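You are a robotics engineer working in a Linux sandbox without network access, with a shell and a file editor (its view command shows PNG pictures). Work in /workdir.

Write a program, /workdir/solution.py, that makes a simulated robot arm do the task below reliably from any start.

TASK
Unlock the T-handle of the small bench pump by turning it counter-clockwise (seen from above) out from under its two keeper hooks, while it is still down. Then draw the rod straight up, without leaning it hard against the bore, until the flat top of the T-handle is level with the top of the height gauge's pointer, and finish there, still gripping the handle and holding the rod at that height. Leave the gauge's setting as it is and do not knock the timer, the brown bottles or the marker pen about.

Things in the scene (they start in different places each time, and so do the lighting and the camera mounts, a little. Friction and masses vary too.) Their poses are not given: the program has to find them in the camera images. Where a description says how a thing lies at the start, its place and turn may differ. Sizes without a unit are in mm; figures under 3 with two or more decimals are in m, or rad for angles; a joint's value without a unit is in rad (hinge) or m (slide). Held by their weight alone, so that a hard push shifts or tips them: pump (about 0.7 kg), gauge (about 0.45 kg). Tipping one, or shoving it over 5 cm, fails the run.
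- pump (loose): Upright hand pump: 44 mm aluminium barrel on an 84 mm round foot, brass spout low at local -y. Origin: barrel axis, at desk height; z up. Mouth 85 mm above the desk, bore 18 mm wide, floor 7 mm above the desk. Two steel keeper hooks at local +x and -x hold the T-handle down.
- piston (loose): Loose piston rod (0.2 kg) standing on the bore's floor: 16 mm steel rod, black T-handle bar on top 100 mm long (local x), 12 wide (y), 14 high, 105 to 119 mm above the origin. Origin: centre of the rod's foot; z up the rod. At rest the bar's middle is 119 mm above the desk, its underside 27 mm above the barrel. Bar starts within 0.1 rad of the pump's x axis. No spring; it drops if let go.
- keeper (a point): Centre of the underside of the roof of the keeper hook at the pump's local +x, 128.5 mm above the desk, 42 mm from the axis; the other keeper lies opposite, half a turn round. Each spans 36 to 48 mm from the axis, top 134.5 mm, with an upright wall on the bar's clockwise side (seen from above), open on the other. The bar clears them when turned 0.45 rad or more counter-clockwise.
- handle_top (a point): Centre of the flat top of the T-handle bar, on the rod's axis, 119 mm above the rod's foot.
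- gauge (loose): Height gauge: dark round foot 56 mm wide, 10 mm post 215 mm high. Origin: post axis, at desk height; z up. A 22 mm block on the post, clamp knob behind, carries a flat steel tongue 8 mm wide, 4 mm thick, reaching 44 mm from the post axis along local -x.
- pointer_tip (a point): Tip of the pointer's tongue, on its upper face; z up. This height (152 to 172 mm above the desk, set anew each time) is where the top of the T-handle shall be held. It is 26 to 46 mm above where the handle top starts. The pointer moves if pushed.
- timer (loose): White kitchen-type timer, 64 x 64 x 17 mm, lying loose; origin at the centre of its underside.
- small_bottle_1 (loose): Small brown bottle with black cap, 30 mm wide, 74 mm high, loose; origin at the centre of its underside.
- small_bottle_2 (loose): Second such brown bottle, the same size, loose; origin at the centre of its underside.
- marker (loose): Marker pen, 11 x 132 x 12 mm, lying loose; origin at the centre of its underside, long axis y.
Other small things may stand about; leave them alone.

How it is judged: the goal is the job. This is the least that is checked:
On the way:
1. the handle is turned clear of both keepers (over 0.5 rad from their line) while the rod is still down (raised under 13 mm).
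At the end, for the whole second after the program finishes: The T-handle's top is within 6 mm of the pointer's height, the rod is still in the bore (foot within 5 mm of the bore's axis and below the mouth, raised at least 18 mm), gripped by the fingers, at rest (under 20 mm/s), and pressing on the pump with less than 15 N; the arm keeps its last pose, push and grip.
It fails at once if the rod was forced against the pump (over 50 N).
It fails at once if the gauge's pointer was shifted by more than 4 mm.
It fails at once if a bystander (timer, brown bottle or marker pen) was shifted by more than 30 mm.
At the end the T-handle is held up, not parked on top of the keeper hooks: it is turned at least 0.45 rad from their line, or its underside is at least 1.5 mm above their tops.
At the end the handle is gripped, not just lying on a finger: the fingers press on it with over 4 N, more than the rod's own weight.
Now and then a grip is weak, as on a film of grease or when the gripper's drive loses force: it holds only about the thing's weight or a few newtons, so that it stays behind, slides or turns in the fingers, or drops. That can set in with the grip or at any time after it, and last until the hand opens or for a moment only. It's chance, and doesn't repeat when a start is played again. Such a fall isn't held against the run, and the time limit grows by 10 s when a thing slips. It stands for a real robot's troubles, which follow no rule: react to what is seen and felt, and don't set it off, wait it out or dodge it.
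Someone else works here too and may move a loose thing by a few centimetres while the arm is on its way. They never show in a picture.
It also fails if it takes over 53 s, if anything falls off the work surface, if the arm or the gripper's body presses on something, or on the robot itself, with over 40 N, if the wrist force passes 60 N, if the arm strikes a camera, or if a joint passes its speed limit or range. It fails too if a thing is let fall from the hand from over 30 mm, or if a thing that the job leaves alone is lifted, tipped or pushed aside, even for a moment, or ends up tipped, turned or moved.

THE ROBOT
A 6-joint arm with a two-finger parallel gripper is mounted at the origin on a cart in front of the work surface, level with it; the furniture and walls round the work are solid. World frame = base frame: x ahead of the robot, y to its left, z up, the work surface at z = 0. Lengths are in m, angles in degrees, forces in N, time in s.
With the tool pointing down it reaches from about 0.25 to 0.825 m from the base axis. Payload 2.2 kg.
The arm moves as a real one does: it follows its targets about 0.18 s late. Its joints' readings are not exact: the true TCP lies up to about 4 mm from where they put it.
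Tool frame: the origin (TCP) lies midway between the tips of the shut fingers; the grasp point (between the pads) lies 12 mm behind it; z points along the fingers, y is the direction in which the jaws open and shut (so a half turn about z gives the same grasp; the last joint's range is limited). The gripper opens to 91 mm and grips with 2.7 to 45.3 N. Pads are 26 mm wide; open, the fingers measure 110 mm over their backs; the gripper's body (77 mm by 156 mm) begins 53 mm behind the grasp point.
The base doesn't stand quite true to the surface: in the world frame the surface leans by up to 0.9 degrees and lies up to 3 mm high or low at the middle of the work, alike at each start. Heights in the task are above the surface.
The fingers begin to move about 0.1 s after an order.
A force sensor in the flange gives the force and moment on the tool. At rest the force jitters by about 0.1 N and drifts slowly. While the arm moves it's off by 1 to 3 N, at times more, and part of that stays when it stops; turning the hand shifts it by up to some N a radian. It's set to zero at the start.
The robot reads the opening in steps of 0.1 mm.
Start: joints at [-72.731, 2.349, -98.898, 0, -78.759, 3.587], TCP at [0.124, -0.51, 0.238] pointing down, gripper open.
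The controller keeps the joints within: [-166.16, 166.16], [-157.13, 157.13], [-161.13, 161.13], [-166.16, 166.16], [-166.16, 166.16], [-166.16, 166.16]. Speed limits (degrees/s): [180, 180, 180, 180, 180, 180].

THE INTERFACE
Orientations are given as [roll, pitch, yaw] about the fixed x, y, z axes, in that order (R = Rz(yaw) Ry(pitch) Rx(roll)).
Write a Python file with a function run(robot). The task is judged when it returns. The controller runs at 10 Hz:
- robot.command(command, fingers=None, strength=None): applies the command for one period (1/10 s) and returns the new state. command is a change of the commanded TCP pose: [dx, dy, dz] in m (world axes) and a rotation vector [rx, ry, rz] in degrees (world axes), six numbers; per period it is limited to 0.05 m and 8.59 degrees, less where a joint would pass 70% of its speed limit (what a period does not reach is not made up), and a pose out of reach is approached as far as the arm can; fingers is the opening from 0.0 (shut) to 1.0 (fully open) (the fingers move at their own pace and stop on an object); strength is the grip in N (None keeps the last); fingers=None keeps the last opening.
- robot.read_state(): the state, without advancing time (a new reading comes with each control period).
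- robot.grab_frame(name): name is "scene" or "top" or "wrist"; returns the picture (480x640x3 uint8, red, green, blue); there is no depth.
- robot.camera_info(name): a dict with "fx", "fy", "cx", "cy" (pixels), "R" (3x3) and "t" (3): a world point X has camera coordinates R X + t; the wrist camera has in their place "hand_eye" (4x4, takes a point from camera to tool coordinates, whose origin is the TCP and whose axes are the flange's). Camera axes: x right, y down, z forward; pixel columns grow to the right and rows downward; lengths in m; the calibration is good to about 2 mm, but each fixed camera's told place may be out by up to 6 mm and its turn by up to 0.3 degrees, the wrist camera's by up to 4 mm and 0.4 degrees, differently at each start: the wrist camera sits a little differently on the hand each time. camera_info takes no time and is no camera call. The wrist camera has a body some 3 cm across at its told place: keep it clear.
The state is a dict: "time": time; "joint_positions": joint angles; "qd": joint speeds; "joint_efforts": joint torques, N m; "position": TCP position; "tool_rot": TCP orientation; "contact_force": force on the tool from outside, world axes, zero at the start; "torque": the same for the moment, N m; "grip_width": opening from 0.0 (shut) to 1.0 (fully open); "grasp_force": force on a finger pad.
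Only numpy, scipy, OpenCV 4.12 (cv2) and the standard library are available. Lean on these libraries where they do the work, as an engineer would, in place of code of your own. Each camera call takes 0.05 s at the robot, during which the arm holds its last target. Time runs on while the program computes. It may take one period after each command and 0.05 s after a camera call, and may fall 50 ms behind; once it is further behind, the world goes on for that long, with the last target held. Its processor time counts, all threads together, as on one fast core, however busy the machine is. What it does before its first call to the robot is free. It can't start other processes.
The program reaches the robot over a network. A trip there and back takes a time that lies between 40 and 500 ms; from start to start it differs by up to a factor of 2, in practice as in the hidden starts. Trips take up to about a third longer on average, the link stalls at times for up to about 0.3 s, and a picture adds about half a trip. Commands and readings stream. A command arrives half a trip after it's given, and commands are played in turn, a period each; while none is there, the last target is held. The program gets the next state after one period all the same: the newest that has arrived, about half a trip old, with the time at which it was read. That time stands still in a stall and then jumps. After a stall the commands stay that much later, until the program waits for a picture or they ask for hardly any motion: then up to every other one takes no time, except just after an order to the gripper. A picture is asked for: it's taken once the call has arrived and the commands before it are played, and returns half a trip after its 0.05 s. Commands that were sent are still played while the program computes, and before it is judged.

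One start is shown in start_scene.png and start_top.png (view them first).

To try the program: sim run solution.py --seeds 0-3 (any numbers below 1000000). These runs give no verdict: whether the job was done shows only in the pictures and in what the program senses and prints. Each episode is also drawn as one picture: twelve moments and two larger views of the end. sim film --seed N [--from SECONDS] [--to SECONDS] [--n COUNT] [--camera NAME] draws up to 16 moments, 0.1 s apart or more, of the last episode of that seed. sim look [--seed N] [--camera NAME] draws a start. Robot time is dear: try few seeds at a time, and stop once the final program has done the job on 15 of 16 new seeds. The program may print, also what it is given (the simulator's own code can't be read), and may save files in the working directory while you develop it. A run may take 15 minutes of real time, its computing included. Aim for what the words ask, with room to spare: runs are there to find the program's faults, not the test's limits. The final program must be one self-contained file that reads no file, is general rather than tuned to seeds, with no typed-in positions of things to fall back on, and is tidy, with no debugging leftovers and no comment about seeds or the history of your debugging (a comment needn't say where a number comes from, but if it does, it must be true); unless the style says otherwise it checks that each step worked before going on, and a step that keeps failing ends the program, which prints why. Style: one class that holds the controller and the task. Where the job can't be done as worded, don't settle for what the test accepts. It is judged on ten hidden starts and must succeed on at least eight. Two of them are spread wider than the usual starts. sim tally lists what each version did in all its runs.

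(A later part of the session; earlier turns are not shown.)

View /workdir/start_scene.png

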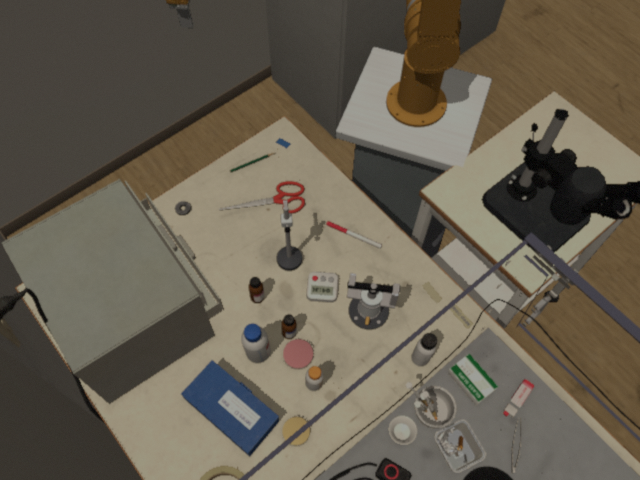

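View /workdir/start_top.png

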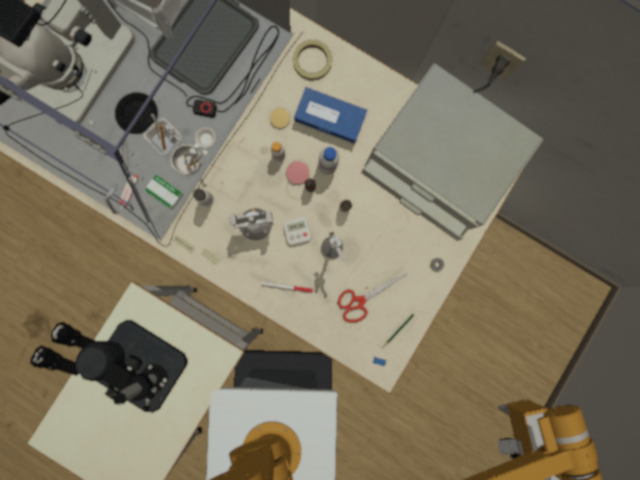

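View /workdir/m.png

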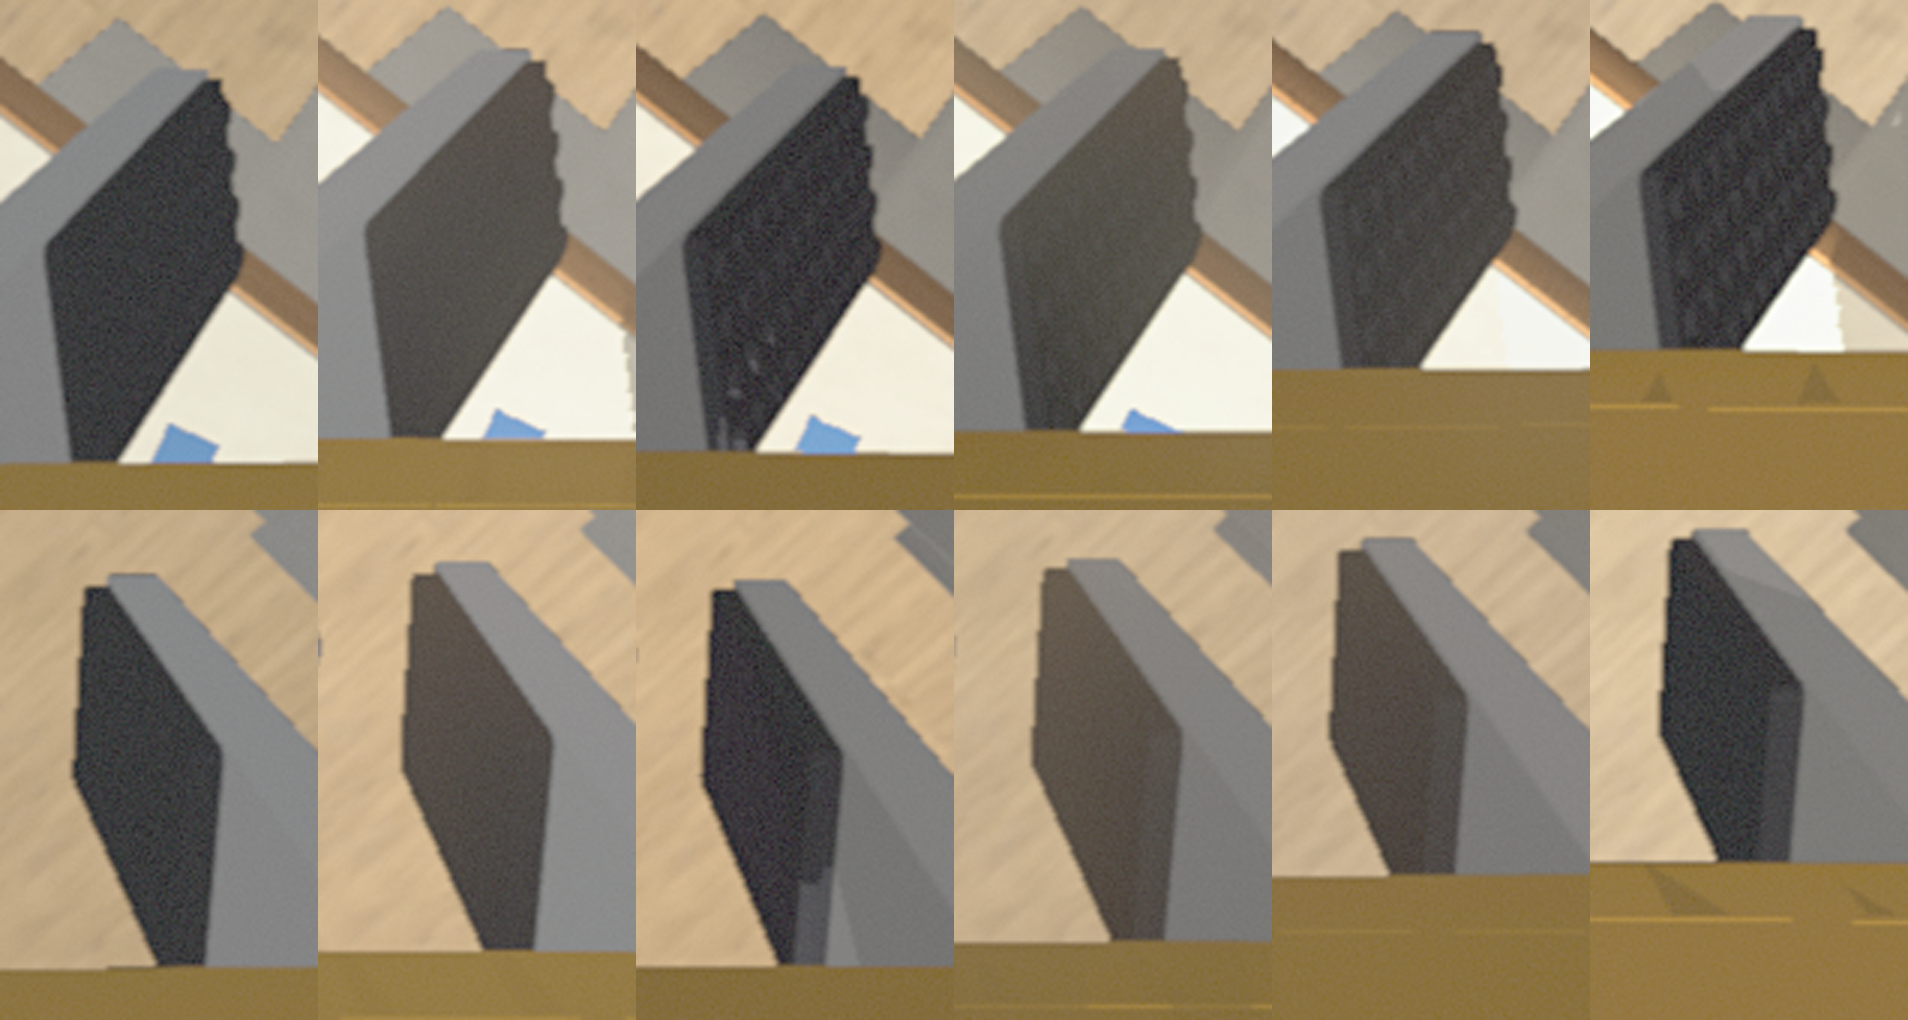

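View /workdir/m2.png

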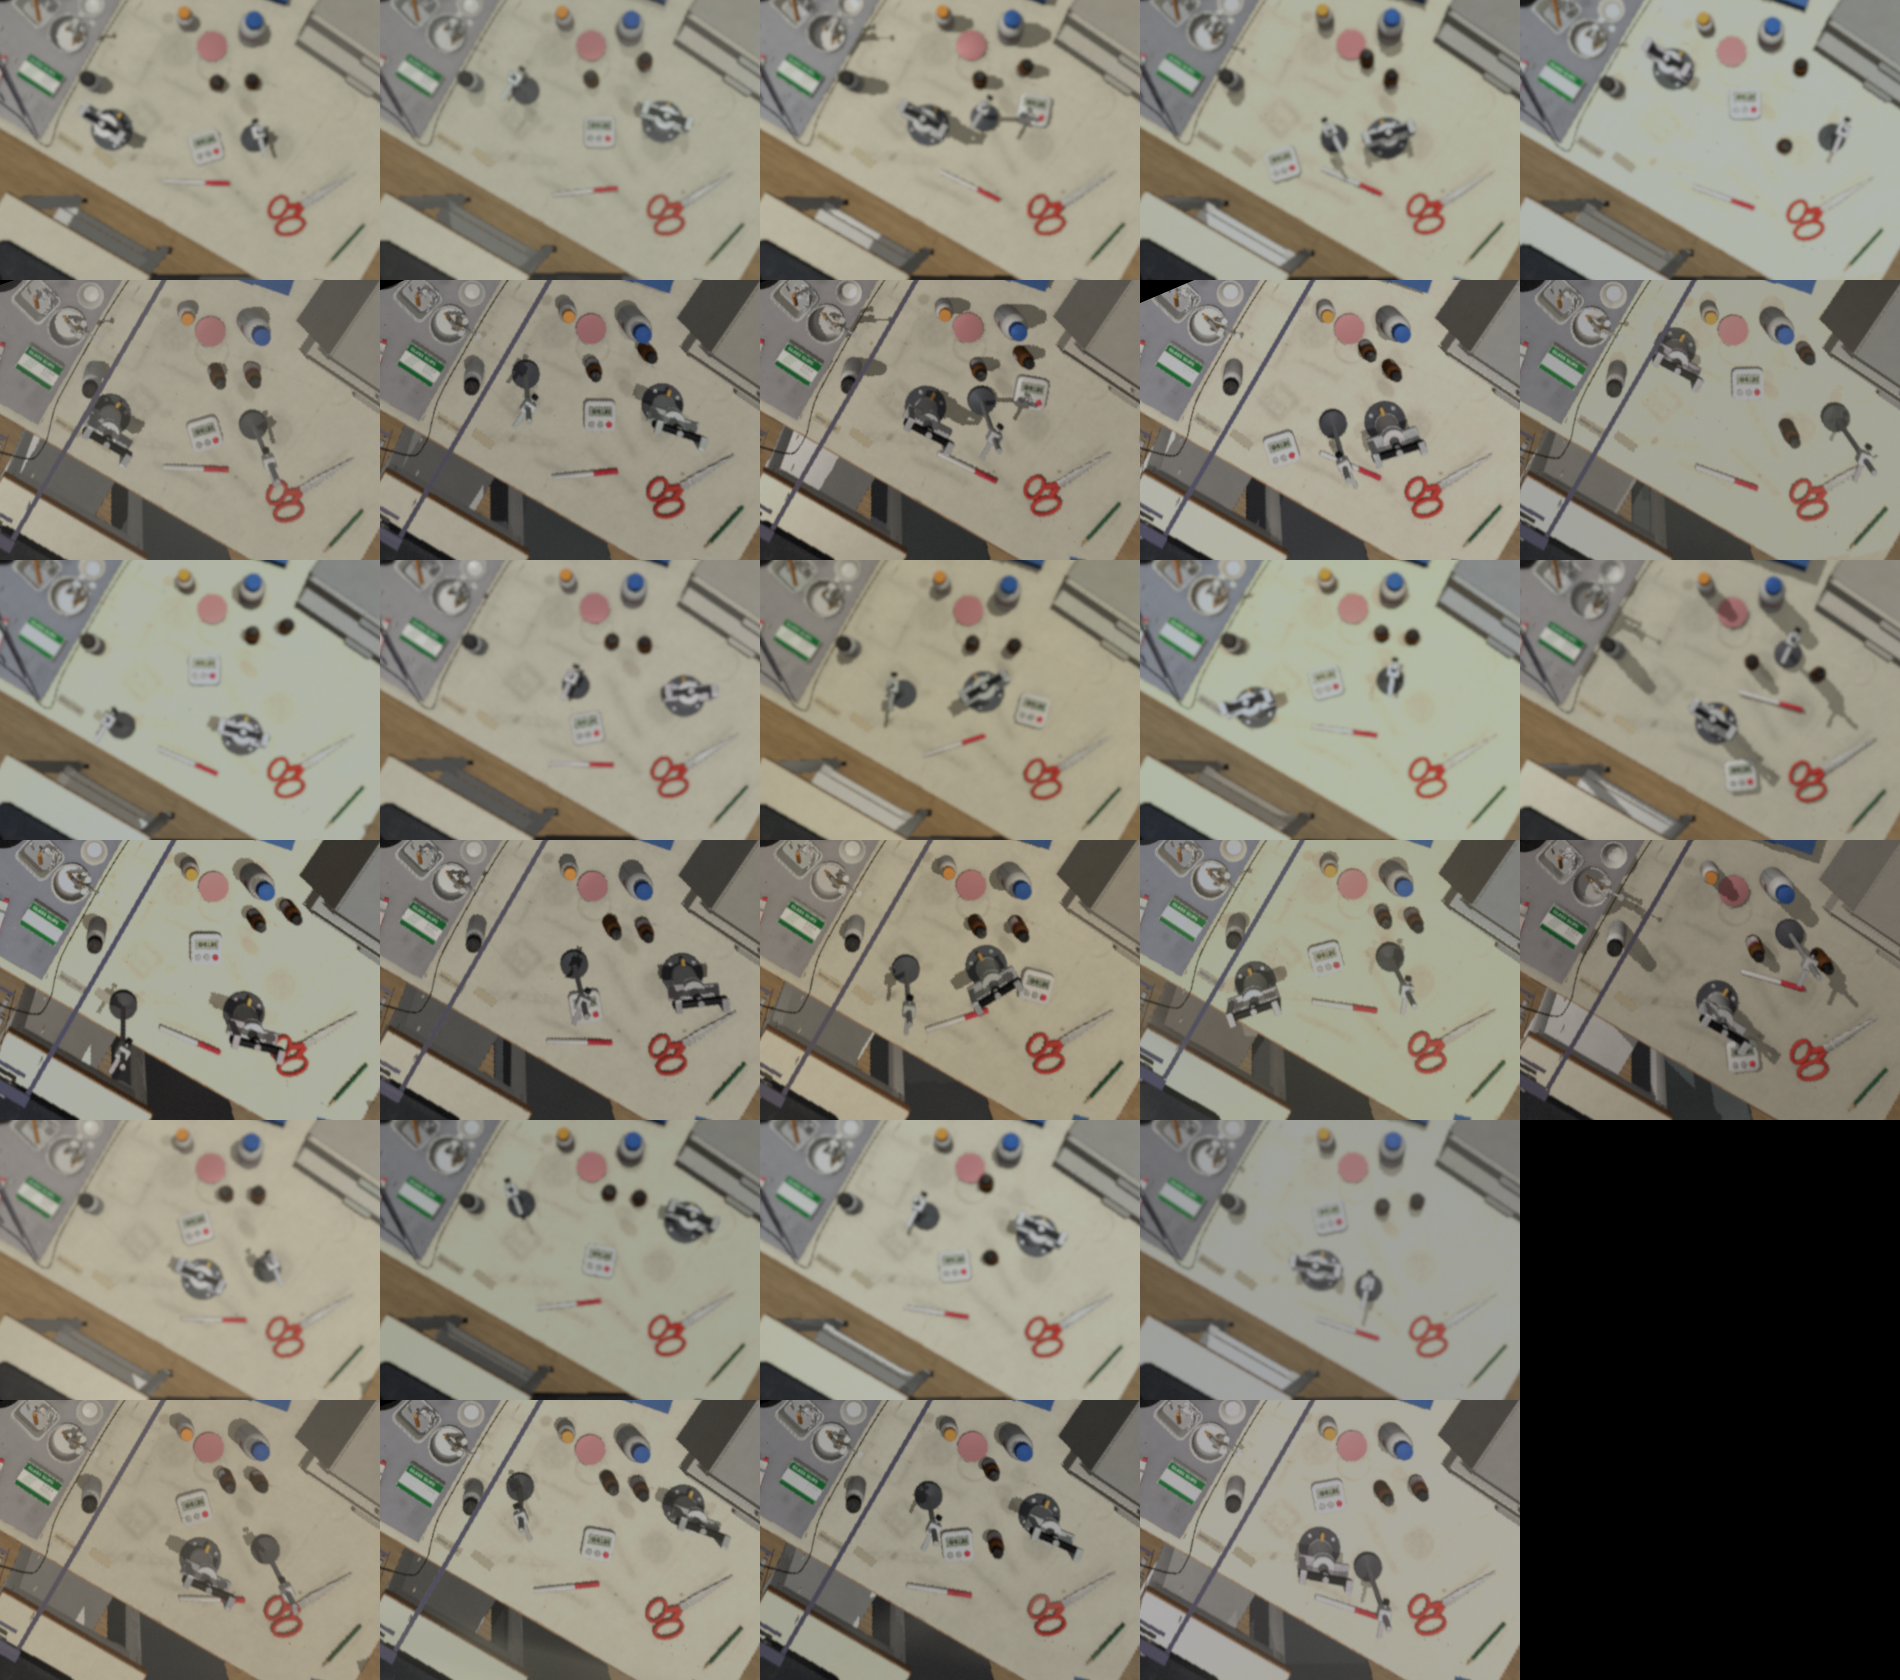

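```bash
cd /workdir; cat > vis.py <<'E'
from types import SimpleNamespace
import cv2, numpy as np
from scipy.spatial.transform import Rotation

def pose(xyz=(0,0,0), rotvec=(0,0,0)):
    T=np.eye(4); T[:3,:3]=cv2.Rodrigues(np.array(rotvec,float))[0]; T[:3,3]=xyz; return T
def box(xs,ys,zs): return np.array([(x,y,z) for x in xs for y in ys for z in zs],float)/1000
def cyl(r,zs,n=32):
    a=np.linspace(0,2*np.pi,n,endpoint=False)
    return np.vstack([np.c_[r*np.cos(a),r*np.sin(a),np.full(n,z)] for z in zs])/1000
def make_view(image,info,world_to_cam):
    K=np.array([[info['fx'],0,info['cx']],[0,info['fy'],info['cy']],[0,0,1]])
    rgb=cv2.GaussianBlur(image.astype(np.float32),(0,0),0.7)
    return SimpleNamespace(rgb=rgb,level=np.log(rgb.max(2)+10),P=K@world_to_cam[:3],hidden=np.zeros(image.shape[:2],np.uint8))
def project(P,pts):
    h=pts@P[:,:3].T+P[:,3]; return h[...,:2]/h[...,2:]
def rectify(view,centre,z,half,res):
    n=int(round(2*half/res))+1
    H=view.P@np.array([[res,0,centre[0]-half],[0,res,centre[1]-half],[0,0,z],[0,0,1]])
    fl=cv2.WARP_INVERSE_MAP|cv2.INTER_LINEAR
    return cv2.warpPerspective(view.level,H,(n,n),flags=fl,borderMode=cv2.BORDER_REPLICATE), cv2.warpPerspective(1-view.hidden,H,(n,n),flags=fl)
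def disc_score(view,centre,half,radius,res=.002):
    im,seen=rectify(view,centre,.006,half,res)
    im=cv2.GaussianBlur(im,(0,0),.8)
    gy,gx=np.gradient(im); w=seen/(np.hypot(gx,gy)+.06)
    r=radius/res; k=int(r)+4
    y,x=np.mgrid[-k:k+1,-k:k+1].astype(np.float32); d=np.hypot(x,y)+1e-6
    ring=np.exp(-.5*((d-r)/.8)**2); ring/=ring.sum()
    rim=cv2.filter2D(gx*w,-1,ring*x/d)+cv2.filter2D(gy*w,-1,ring*y/d)
    inner=((d<r-1.5)&(d>.55*r)).astype(np.float32); inner/=inner.sum()
    desk=np.percentile(im[seen>0],70)
    dark=cv2.filter2D(np.clip((desk-im)/.8,0,1)*seen,-1,inner)
    return np.maximum(rim,0)*dark
def peaks(score,centre,half,res,count,gap):
    score=score.copy(); out=[]
    for _ in range(count):
        _,v,_,at=cv2.minMaxLoc(score); out.append((np.array(centre)-half+res*np.array(at),v)); cv2.circle(score,at,int(gap/res),0,-1)
    return out

def outline(view,parts,frames,step=3.):
    covered=view.hidden.copy(); rows=[]
    h,w=covered.shape
    for i,(verts,frame,kind) in enumerate(parts):
        P=view.P@frames[frame]; uv=project(P,verts)
        idx=cv2.convexHull(uv.astype(np.float32),returnPoints=False)[:,0]
        if kind is not None:
            nxt=np.roll(idx,-1); d=uv[nxt]-uv[idx]; L=np.linalg.norm(d,axis=1)+1e-9; ends=np.cumsum(L)
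            s=np.arange(step/2,ends[-1],step); e=np.searchsorted(ends,s); f=((s-ends[e])/L[e]+1)[:,None]
            pts=verts[idx[e]]*(1-f)+verts[nxt[e]]*f
            nrm=np.c_[d[e,1],-d[e,0]]/L[e,None]
            q=np.rint(project(P,pts)).astype(int)
            ok=(q[:,0]>3)&(q[:,0]<w-4)&(q[:,1]>3)&(q[:,1]<h-4)
            ok[ok]=covered[q[ok,1],q[ok,0]]==0
            rows.append(np.c_[pts,nrm,np.tile([frame,kind,i],(len(pts),1))][ok])
        poly=np.rint(uv[idx]).astype(np.int32)
        cv2.fillConvexPoly(covered,poly,1); cv2.polylines(covered,[poly],True,1,4)
    r=np.vstack(rows)
    return SimpleNamespace(pts=r[:,:3],normal=r[:,3:5],frame=r[:,5].astype(int),kind=r[:,6],part=r[:,7].astype(int))
def pixels(view,edge,frames):
    T=np.array(frames)[edge.frame]
    return project(view.P,np.einsum('nij,nj->ni',T[:,:3,:3],edge.pts)+T[:,:3,3])
def contrast(view,uv,normal,kind):
    """uv: N x M x 2"""
    def s(p):
        p=p.astype(np.float32); return cv2.remap(view.rgb,p[...,0],p[...,1],cv2.INTER_LINEAR,borderMode=cv2.BORDER_REPLICATE)
    out,ins=s(uv+.8*normal[:,None]),s(uv-.8*normal[:,None])
    d=out-ins; grey=d.mean(2); tint=d[...,0]-d[...,2]
    return np.where(kind[:,None]==0,np.hypot(grey,1.5*tint),np.maximum(grey*kind[:,None],0))
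def fit(view,parts,frames_of,x0,sigma,reaches,prior=None):
    x=np.array(x0,float); prior=x.copy() if prior is None else prior; sigma=np.array(sigma,float)
    for reach in reaches:
        fr=frames_of(x); e=outline(view,parts,fr); uv=pixels(view,e,fr)
        off=np.arange(-reach-.5,reach+.6,.5)
        c=contrast(view,uv[:,None]+off[None,:,None]*e.normal[:,None],e.normal,e.kind)
        mid=c[:,1:-1]; top=(mid>=c[:,:-2])&(mid>c[:,2:])
        merit=top*mid/(mid+15)*np.exp(-.5*(off[1:-1]/reach)**2)
        k=merit.argmax(1); n=np.arange(len(k)); a,b,cc=c[n,k],c[n,k+1],c[n,k+2]
        found=top[n,k]&(b>3)
        shift=off[k+1]+found*.25*(a-cc)/np.minimum(a-2*b+cc,-1e-6)
        w0=found*b/(b+8)
        J=np.stack([((pixels(view,e,frames_of(x+1e-3*d))-uv)*e.normal).sum(1)/1e-3 for d in np.diag(sigma)],1)
        z=np.zeros(len(x)); z0=(x-prior)/sigma
        for scale in np.geomspace(reach,max(.5,reach/4),5):
            w=w0/(1+((shift-J@z)/scale)**2)**2
            z=np.linalg.solve(J.T@(w[:,None]*J)+np.eye(len(x)),J.T@(w*shift)-z0)
        x+=z*sigma
    res=shift-J@z
    good=found&(abs(res)<1)
    sup=np.array([good[e.part==i].mean() if (e.part==i).sum()>3 else 0 for i in range(len(parts))])
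    view.dbg=(pixels(view,e,frames_of(x)),good,res,e)
    return x,sup
def draw(view,img,pad=15,size=450):
    uv,good=view.dbg[:2]; lo=uv.min(0)-pad; span=(uv.max(0)+pad-lo).max(); s=size/span
    M=np.array([[s,0,-lo[0]*s],[0,s,-lo[1]*s]])
    im=cv2.warpAffine(((img[:,:,::-1]/255.)**.6*255).astype('uint8'),M,(size,size),flags=cv2.INTER_CUBIC)
    for p,g in zip((uv-lo)*s,good): cv2.circle(im,tuple(np.rint(p).astype(int).tolist()),1,(0,255,0) if g else (0,0,255),-1)
    return im
E
cat > t1.py <<'E'
from vis import *
import glob,pickle,time
np.set_printoptions(precision=3,suppress=True,linewidth=200)
Ds=[pickle.load(open(f,'rb')) for f in sorted(glob.glob('d/probe*.pkl'))]
C=(.53,0);H=.36
for D in Ds:
    t=time.process_time()
    vs=[make_view(D[n][0],D[n][1],np.c_[D[n][1]['R'],D[n][1]['t']]) for n in('top','scene')]
    k=cv2.getStructuringElement(cv2.MORPH_ELLIPSE,(9,9))
    out=''
    for r in (.042,.029):
        sc=[disc_score(v,C,H,r) for v in vs]
        s=np.sqrt(cv2.dilate(sc[0],k)*cv2.dilate(sc[1],k)).astype(np.float32);s=cv2.GaussianBlur(s,(0,0),2)
        out+=' '.join('%s %.2f'%p for p in peaks(s,C,H,.002,3,.05))+' | '
    print(out,round(time.process_time()-t,2))
ims=[];X=[]
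for D in Ds:
    im,c=D['wrist'];he=c['hand_eye']
    v=make_view(im,c,np.eye(4))
    v.hidden[380:]=1
    t_,L=2.5,32
    # frames: separate free shape params
    def parts(t_,L,a=13,tip=0): return [(box((-a,a),(s*45.5,s*(45.5+t_)),(-L,tip)),0,1) for s in(1,-1)]
    fr=lambda x:[np.linalg.inv(he@pose(x[:3],x[3:]))]
    best=None
    for t_ in (2,2.5,3):
      for L in (26,29,32,35,38,41,44):
        x,s=fit(v,parts(t_,L),fr,np.zeros(6),[.003]*3+[.003]*3,(16,10,6,3,2))
        if best is None or s.mean()>best[0]: best=(s.mean(),t_,L,x*1000,draw(v,im,size=900)[:330])
    print(best[:4]);ims.append(best[4])
cv2.imwrite('m.png',np.vstack([np.hstack(ims[i:i+2]) for i in (0,2,4)]))
E
python3 t1.py
```

View /workdir/m.png

```text
[0.21  0.266] 0.34 [0.536 0.158] 0.28 [0.248 0.326] 0.21 | [ 0.52  -0.128] 0.36 [0.216 0.25 ] 0.28 [0.552 0.154] 0.23 |  0.33
[0.216 0.264] 0.37 [0.208 0.06 ] 0.30 [ 0.554 -0.186] 0.29 | [0.616 0.09 ] 0.52 [0.22  0.248] 0.30 [0.192 0.08 ] 0.26 |  0.31
[0.216 0.266] 0.39 [0.548 0.046] 0.35 [0.206 0.064] 0.27 | [ 0.564 -0.066] 0.46 [0.176 0.304] 0.32 [0.222 0.25 ] 0.31 |  0.33
[0.216 0.266] 0.38 [ 0.522 -0.112] 0.37 [0.206 0.064] 0.33 | [ 0.518 -0.006] 0.51 [ 0.726 -0.118] 0.31 [0.222 0.25 ] 0.30 |  0.33
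[0.208 0.262] 0.36 [0.664 0.072] 0.32 [0.206 0.052] 0.20 | [ 0.526 -0.248] 0.44 [0.858 0.2  ] 0.41 [0.212 0.246] 0.30 |  0.35
[0.214 0.26 ] 0.37 [ 0.452 -0.106] 0.37 [0.202 0.058] 0.28 | [0.472 0.136] 0.54 [0.862 0.2  ] 0.38 [ 0.728 -0.122] 0.33 |  0.34
[0.214 0.258] 0.39 [ 0.53  -0.224] 0.31 [0.204 0.056] 0.27 | [ 0.552 -0.008] 0.48 [0.18  0.296] 0.33 [0.864 0.198] 0.30 |  0.33
[0.214 0.266] 0.38 [ 0.544 -0.072] 0.35 [0.204 0.064] 0.21 | [0.864 0.206] 0.51 [0.538 0.094] 0.49 [0.218 0.248] 0.28 |  0.34
[0.216 0.26 ] 0.38 [0.198 0.064] 0.26 [0.512 0.15 ] 0.25 | [ 0.564 -0.12 ] 0.46 [0.866 0.2  ] 0.31 [0.184 0.298] 0.29 |  0.35
[0.206 0.26 ] 0.36 [ 0.476 -0.012] 0.26 [0.196 0.056] 0.23 | [ 0.612 -0.158] 0.49 [0.854 0.2  ] 0.37 [0.21  0.242] 0.30 |  0.33
[0.214 0.268] 0.36 [ 0.484 -0.02 ] 0.26 [0.204 0.064] 0.24 | [ 0.504 -0.152] 0.36 [0.218 0.252] 0.29 [0.864 0.206] 0.28 |  0.34
[0.212 0.264] 0.41 [ 0.592 -0.23 ] 0.36 [0.25  0.326] 0.24 | [0.63 0.1 ] 0.58 [ 0.592 -0.216] 0.33 [0.218 0.248] 0.33 |  0.35
[0.216 0.264] 0.38 [ 0.57  -0.176] 0.36 [0.202 0.062] 0.28 | [0.61  0.046] 0.50 [ 0.728 -0.118] 0.35 [0.178 0.302] 0.32 |  0.34
[0.214 0.26 ] 0.37 [0.204 0.058] 0.25 [0.882 0.2  ] 0.23 | [ 0.468 -0.076] 0.41 [0.866 0.202] 0.37 [0.178 0.298] 0.30 |  0.33
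(np.float64(0.6920289855072463), 2.5, 41, array([-1.558, -2.984,  1.004,  0.487,  1.971,  2.322]))
(np.float64(0.8408775064522533), 2, 41, array([-2.224, -0.914,  3.264, -0.557,  1.394,  1.644]))
(np.float64(0.804945054945055), 2, 41, array([-0.68 , -2.814,  0.204,  0.503,  0.46 ,  0.866]))
(np.float64(0.7445945945945946), 2, 41, array([-1.836, -0.646,  2.727, -0.515,  1.277,  2.216]))
(np.float64(0.7044287548138639), 2, 44, array([ 0.045,  1.87 , -3.703, -0.409, -1.866,  2.309]))
(np.float64(0.7903072537218878), 2, 41, array([-1.326,  2.753,  0.785, -0.448,  1.589,  0.508]))
(np.float64(0.744281045751634), 3, 38, array([-0.29 , -1.766,  3.634,  0.393,  2.33 ,  2.85 ]))
(np.float64(0.7314469320066335), 2.5, 41, array([ 2.395, -2.185,  0.659,  0.198,  1.777,  2.624]))
(np.float64(0.8130539887187751), 2, 41, array([ 1.159, -1.3  ,  2.049,  0.222,  0.833,  0.763]))
(np.float64(0.8125541125541126), 2, 41, array([-1.225, -2.852, -0.584,  0.314,  0.299,  1.208]))
(np.float64(0.703768115942029), 2, 44, array([ 2.411, -1.369, -3.5  , -0.127, -1.006,  1.251]))
(np.float64(0.7766666666666666), 2, 41, array([ 0.812, -0.665,  2.42 ,  0.348,  1.686,  3.496]))
(np.float64(0.7487373737373737), 2, 41, array([-0.143,  0.261,  4.303,  0.115,  2.445,  1.58 ]))
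(np.float64(0.7658008658008657), 3, 38, array([-1.304, -2.391,  4.68 ,  0.555,  1.947,  3.633]))
```

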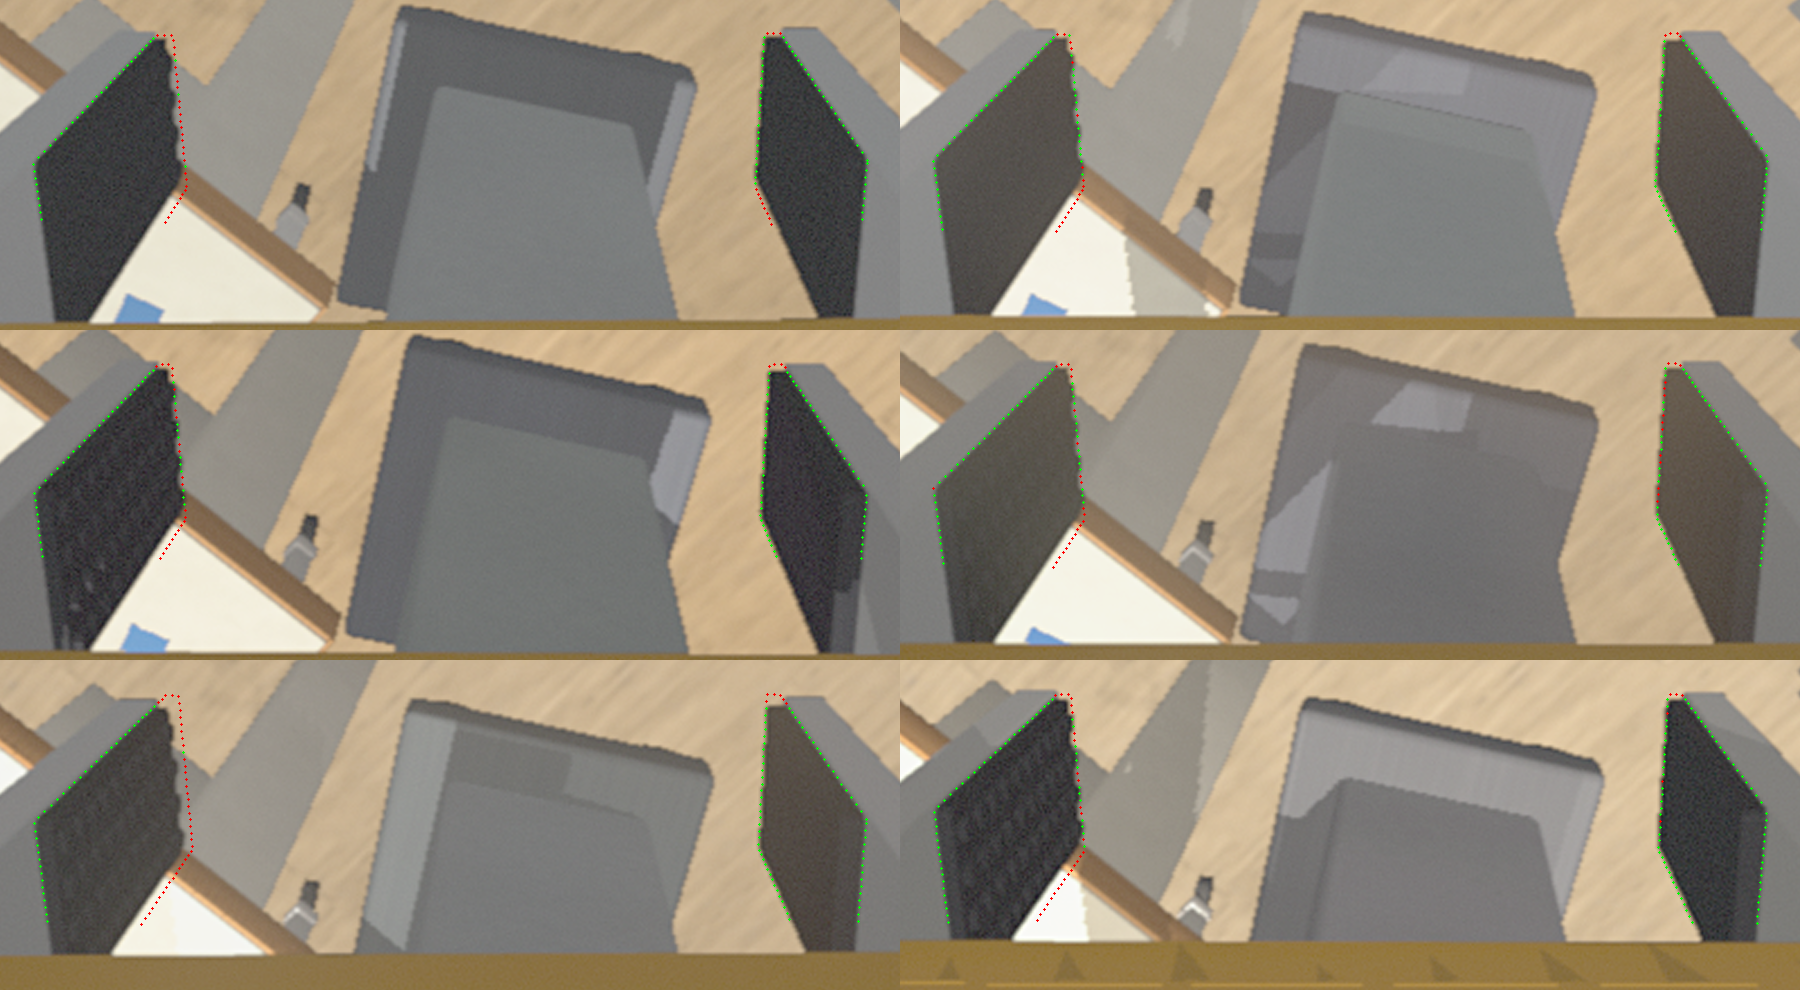

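```bash
cd /workdir; python3 - <<'E'
s=open('vis.py').read()
a=s.index("    desk=np.percentile");b=s.index("def peaks")
s=s[:a]+'''    outer=((d>r+2)&(d<r+8)).astype(np.float32); outer/=outer.sum()
    shade=np.clip((np.percentile(im[seen>0],75)-im)/.6,0,1)*seen
    dark=cv2.filter2D(shade,-1,inner)-cv2.filter2D(shade,-1,outer)
    return np.maximum(rim,0)*np.maximum(dark,0)
'''+s[b:]
s=s.replace("k=int(r)+4","k=int(r)+9")
open('vis.py','w').write(s)
s=open('t1.py').read()
open('t1.py','w').write(s[:s.index("ims=[]")])
E
python3 t1.py
cat > t2.py <<'E'
from vis import *
import glob,pickle,time
from scipy.optimize import minimize
np.set_printoptions(precision=2,suppress=True,linewidth=200)
Ds=[pickle.load(open(f,'rb')) for f in sorted(glob.glob('d/probe*.pkl'))]
V=[]
for D in Ds:
    im,c=D['wrist'];he=c['hand_eye']
    v=make_view(im,c,np.eye(4)); v.hidden[385:]=1; V.append([v,im,None])
fr=lambda x:[np.linalg.inv(he@pose(x[:3],x[3:]))]
def parts(p): return [(box((-p[0],p[0]),(s*p[1],s*p[2]),(-p[3],p[4])),0,1) for s in(1,-1)]
sg=np.array([.003]*3+[.003]*3)
p=np.array([12,46,48,41,0.])
for v in V: v[2]=fit(v[0],parts(p),fr,np.zeros(6),sg,(16,10,6,3,2))[0]
def cost(q):
    c=0
    for v in V:
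        x,s=fit(v[0],parts(q),fr,v[2],sg,(3,2),np.zeros(6)); r=v[0].dbg[2]
        c+=np.log1p((r/.7)**2).mean()*40+((x/sg)**2).sum()
    return c
r=minimize(cost,p,method='Nelder-Mead',options=dict(maxfev=250,initial_simplex=np.vstack([p,p+.7*np.eye(5)])));p=r.x;print(p,r.fun)
X=[];ims=[]
for v in V:
    x,s=fit(v[0],parts(p),fr,np.zeros(6),sg,(16,10,6,3,2));X.append(x*1000);print(x*1000,s,np.linalg.norm(x[:3])*1000);ims.append(draw(v[0],v[1],size=900)[:330])
print(np.mean(X,0))
cv2.imwrite('m.png',np.vstack([np.hstack(ims[i:i+2]) for i in (0,2,4)]))
E
python3 t2.py
```

View /workdir/m.png

```text
[0.536 0.158] 0.18 [0.21  0.264] 0.14 [ 0.506 -0.136] 0.10 | [ 0.52  -0.128] 0.34 [ 0.726 -0.128] 0.20 [0.62  0.188] 0.14 |  0.47
[ 0.554 -0.186] 0.28 [0.216 0.264] 0.16 [0.624 0.104] 0.09 | [0.616 0.09 ] 0.50 [ 0.73  -0.118] 0.24 [0.22  0.248] 0.14 |  0.46
[0.548 0.046] 0.27 [0.216 0.266] 0.17 [ 0.732 -0.132] 0.10 | [ 0.564 -0.066] 0.37 [ 0.652 -0.158] 0.20 [ 0.628 -0.07 ] 0.19 |  0.45
[ 0.522 -0.112] 0.30 [0.216 0.264] 0.16 [ 0.722 -0.132] 0.11 | [ 0.518 -0.006] 0.49 [ 0.724 -0.118] 0.31 [ 0.512 -0.098] 0.18 |  0.44
[0.664 0.072] 0.30 [0.208 0.26 ] 0.14 [ 0.528 -0.262] 0.08 | [ 0.526 -0.248] 0.48 [ 0.722 -0.124] 0.29 [0.858 0.2  ] 0.14 |  0.45
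[ 0.454 -0.106] 0.35 [0.214 0.258] 0.16 [0.47 0.15] 0.11 | [0.472 0.136] 0.50 [ 0.73  -0.122] 0.31 [0.628 0.194] 0.17 |  0.45
[ 0.53  -0.224] 0.25 [0.214 0.256] 0.17 [0.554 0.006] 0.09 | [ 0.552 -0.008] 0.47 [ 0.732 -0.124] 0.30 [0.622 0.186] 0.16 |  0.49
[ 0.544 -0.072] 0.27 [0.214 0.264] 0.16 [ 0.72  -0.118] 0.12 | [0.538 0.094] 0.43 [ 0.724 -0.11 ] 0.28 [0.62 0.2 ] 0.21 |  0.46
[0.512 0.15 ] 0.20 [0.218 0.26 ] 0.16 [ 0.732 -0.138] 0.10 | [ 0.564 -0.12 ] 0.47 [ 0.734 -0.126] 0.28 [0.628 0.186] 0.21 |  0.48
[ 0.476 -0.012] 0.24 [0.206 0.258] 0.15 [ 0.624 -0.168] 0.10 | [ 0.612 -0.158] 0.44 [0.854 0.198] 0.19 [ 0.558 -0.222] 0.14 |  0.47
[ 0.484 -0.02 ] 0.27 [0.214 0.266] 0.16 [ 0.506 -0.166] 0.09 | [ 0.504 -0.152] 0.38 [ 0.73  -0.114] 0.20 [0.218 0.25 ] 0.14 |  0.47
[ 0.592 -0.228] 0.31 [0.212 0.262] 0.17 [ 0.73  -0.132] 0.09 | [0.63 0.1 ] 0.55 [ 0.728 -0.118] 0.32 [0.62  0.194] 0.20 |  0.44
[ 0.57  -0.176] 0.33 [0.216 0.262] 0.16 [ 0.732 -0.13 ] 0.09 | [0.61  0.046] 0.47 [ 0.728 -0.118] 0.35 [0.626 0.196] 0.16 |  0.44
[0.502 0.022] 0.20 [0.214 0.258] 0.16 [ 0.728 -0.136] 0.08 | [ 0.468 -0.076] 0.47 [ 0.728 -0.122] 0.26 [0.22  0.242] 0.14 |  0.46
[11.85 46.24 49.31 40.6  -0.79] 184.92847024430768
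[-1.5  -2.79 -1.55 -0.02  3.16  1.47] [0.97 0.85] 3.5247911852965363
[-1.95 -0.95 -0.36 -0.7   0.68 -0.78] [0.99 0.9 ] 2.2001858991657857
[-0.42 -2.97 -3.44  0.23 -0.07 -2.04] [1.   0.89] 4.567250764926904
[-1.65 -0.64 -0.99 -0.44  1.52  0.12] [0.93 0.87] 2.0295221917774002
[-0.03  1.17 -4.89 -0.29  1.62  1.6 ] [1.   0.89] 5.03143980400122
[-1.05  2.83 -2.97 -0.58  1.25 -2.32] [0.97 0.89] 4.2303451878392595
[-0.31 -0.59 -0.4  -0.2   2.65  0.31] [1.   0.87] 0.7809983757654044
[ 2.65 -1.94 -1.91  0.12  2.31  2.  ] [1.   0.89] 3.799699206825314
[ 1.49 -1.41 -1.54  0.23  0.17 -2.93] [1.   0.91] 2.5588177631778026
[-0.82 -2.94 -4.31  0.34 -1.13 -1.28] [1.  0.9] 5.283317242485537
[ 2.44 -2.13 -4.64 -0.14  2.33  0.83] [0.96 0.87] 5.656356549997619
[ 1.35 -0.66 -1.28  0.62  0.36  1.96] [1.   0.87] 1.9739614415415319
[ 0.06  0.25  0.72 -0.06  2.87 -0.66] [1.   0.89] 0.7610294742498268
[-1.32 -1.22  0.71  0.13  2.23  1.57] [1.   0.85] 1.9324284361364912
[-0.08 -1.   -1.92 -0.05  1.42 -0.01]
```

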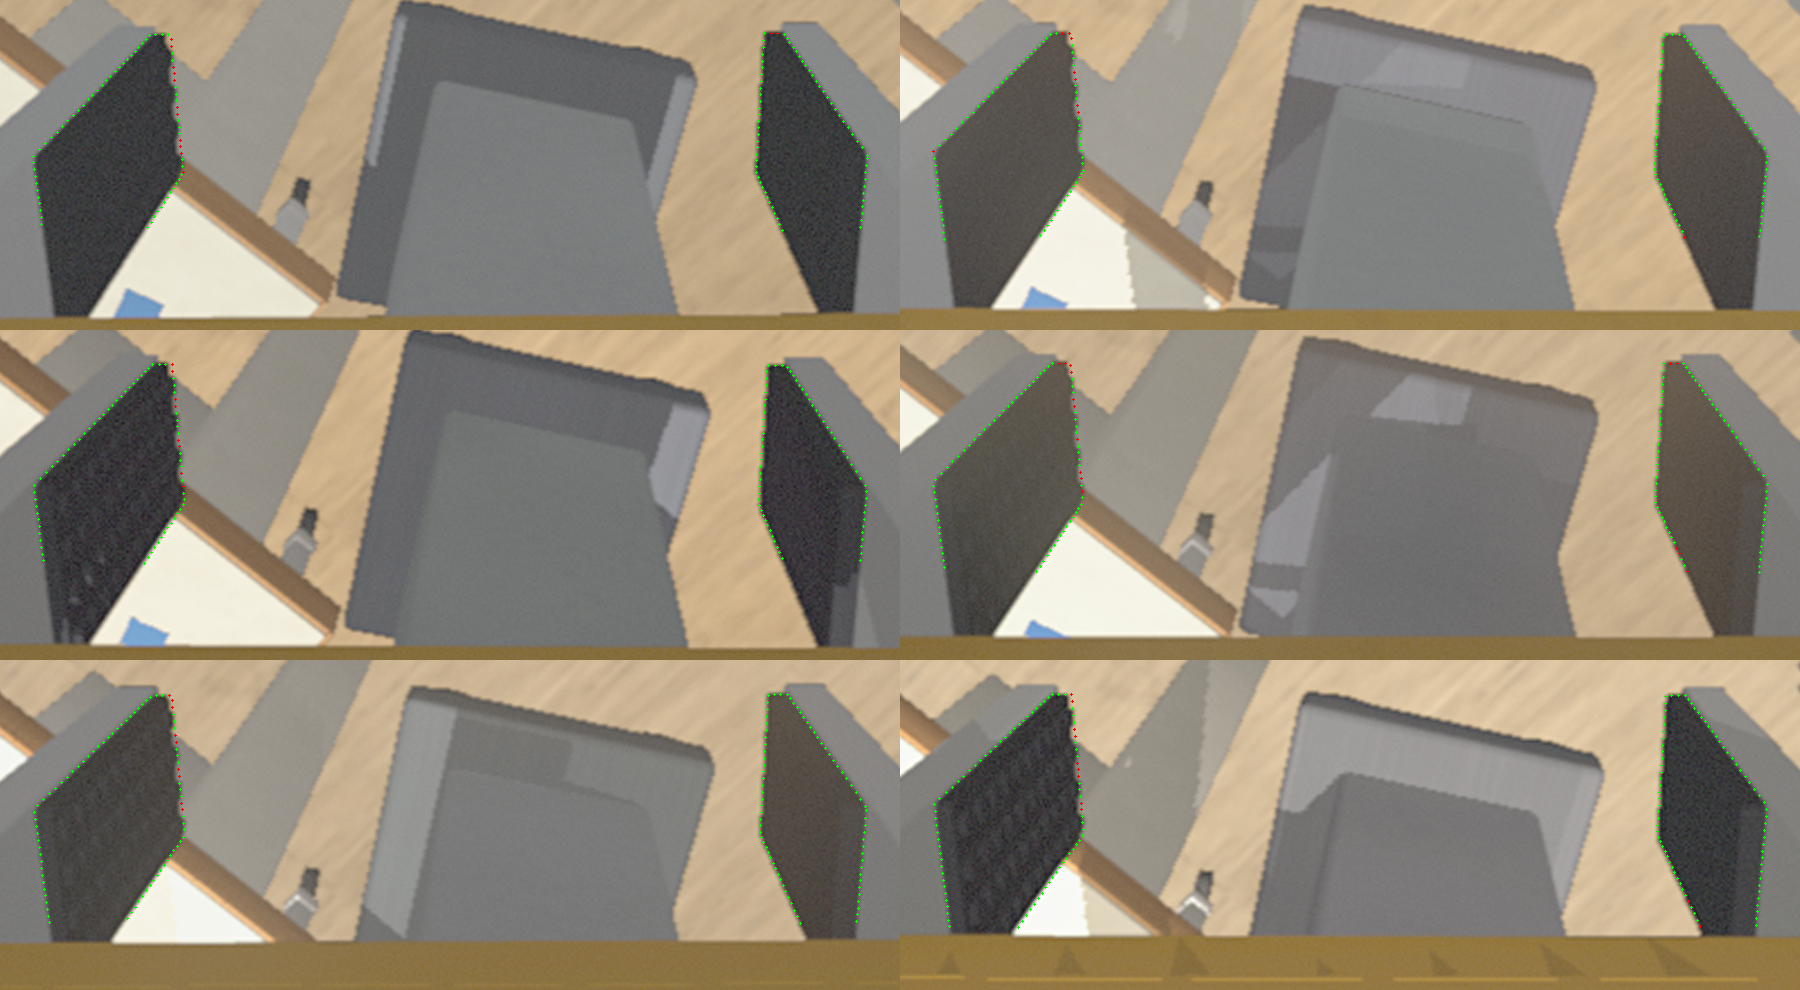

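```bash
cd /workdir; cat > probe3.py <<'E'
import numpy as np, cv2, pickle
from scipy.spatial.transform import Rotation as Rot
def run(robot):
    s=robot.read_state()
    dp=np.array([.50,.05,.27])-s['position'];n=20
    for k in np.diff((1-np.cos(np.linspace(0,np.pi,n+1)))/2): robot.command(np.r_[dp*k,0,0,0])
    for k in range(12): s=robot.command(np.zeros(6)); print(s['time'],s['position'],abs(s['qd']).max())
    D={n:(robot.grab_frame(n),robot.camera_info(n)) for n in ("scene","top")};print(s)
    pickle.dump(D,open('d/p3.pkl','wb'))
E
sim run probe3.py --seeds 0; python3 -c "
import pickle,cv2,numpy as np
D=pickle.load(open('d/p3.pkl','rb'))
cv2.imwrite('m.png',np.hstack([cv2.resize(D['scene'][0][:400,240:,::-1],None,fx=2,fy=2),cv2.resize(D['top'][0][:400,:400,::-1],None,fx=2,fy=2)]))"
```

View /workdir/m.png

```text
seed 0: ran (4.91 s)
  peaks (forces smoothed over 0.04 s; joint_speed as a share of its limit): {'wrist_N': 0.68, 'joint_speed': 0.4}
  printed:
    2.05 [0.48017945 0.02703905 0.26770973] 13.854397610454997
    2.15 [0.48782325 0.03631884 0.26884994] 8.856274591705386
    2.25 [0.49182262 0.04022451 0.26962969] 3.6461282628440723
    2.35 [0.49349801 0.0413996  0.27000813] 1.5305463037387959
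    2.45 [0.49429419 0.04175388 0.27022619] 0.6786278182856358
    2.55 [0.49472679 0.04194941 0.27032949] 0.3515680782708638
    2.65 [0.49496892 0.04211756 0.27036477] 0.23709519890018535
    2.75 [0.49510905 0.04226396 0.27037721] 0.16453882824642083
    2.85 [0.49518199 0.04237236 0.2703792 ] 0.14457316343100077
    2.95 [0.49522831 0.04244214 0.27038843] 0.07652977403805515
    3.05 [0.49525541 0.04248443 0.27039305] 0.06873543094594957
    3.15 [0.49527088 0.04250325 0.27039731] 0.10560519451507681
    {'time': 3.15, 'joint_positions': array([ 8.68855254e+00, -2.52224759e+00, -1.00180836e+02,  7.35238608e-03,
           -8.23454438e+01,  8.50063213e+01]), 'qd': array([-0.01283093,  0.02637403,  0.01334632, -0.01003715,  0.10560519,
           -0.02453677]), 'joint_efforts': array([ 3.54893215, -3.95658065, 19.75223946, -0.48769294,  1.4317668 ,
            0.31895895]), 'position': array([0.49527088, 0.04250325, 0.27039731]), 'tool_rot': array([ 1.79996617e+02,  7.61017161e-03, -7.63187486e+01]), 'contact_force': array([ 0.0879951 , -0.16012588, -0.87361747]), 'torque': array([0.00629247, 0.01008413, 0.00365779]), 'grasp_force': 0.0, 'grip_width': 1.000131406044678}
seed 0 drawn, picture: /workdir/pics/film_16_0.png
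1 run
```

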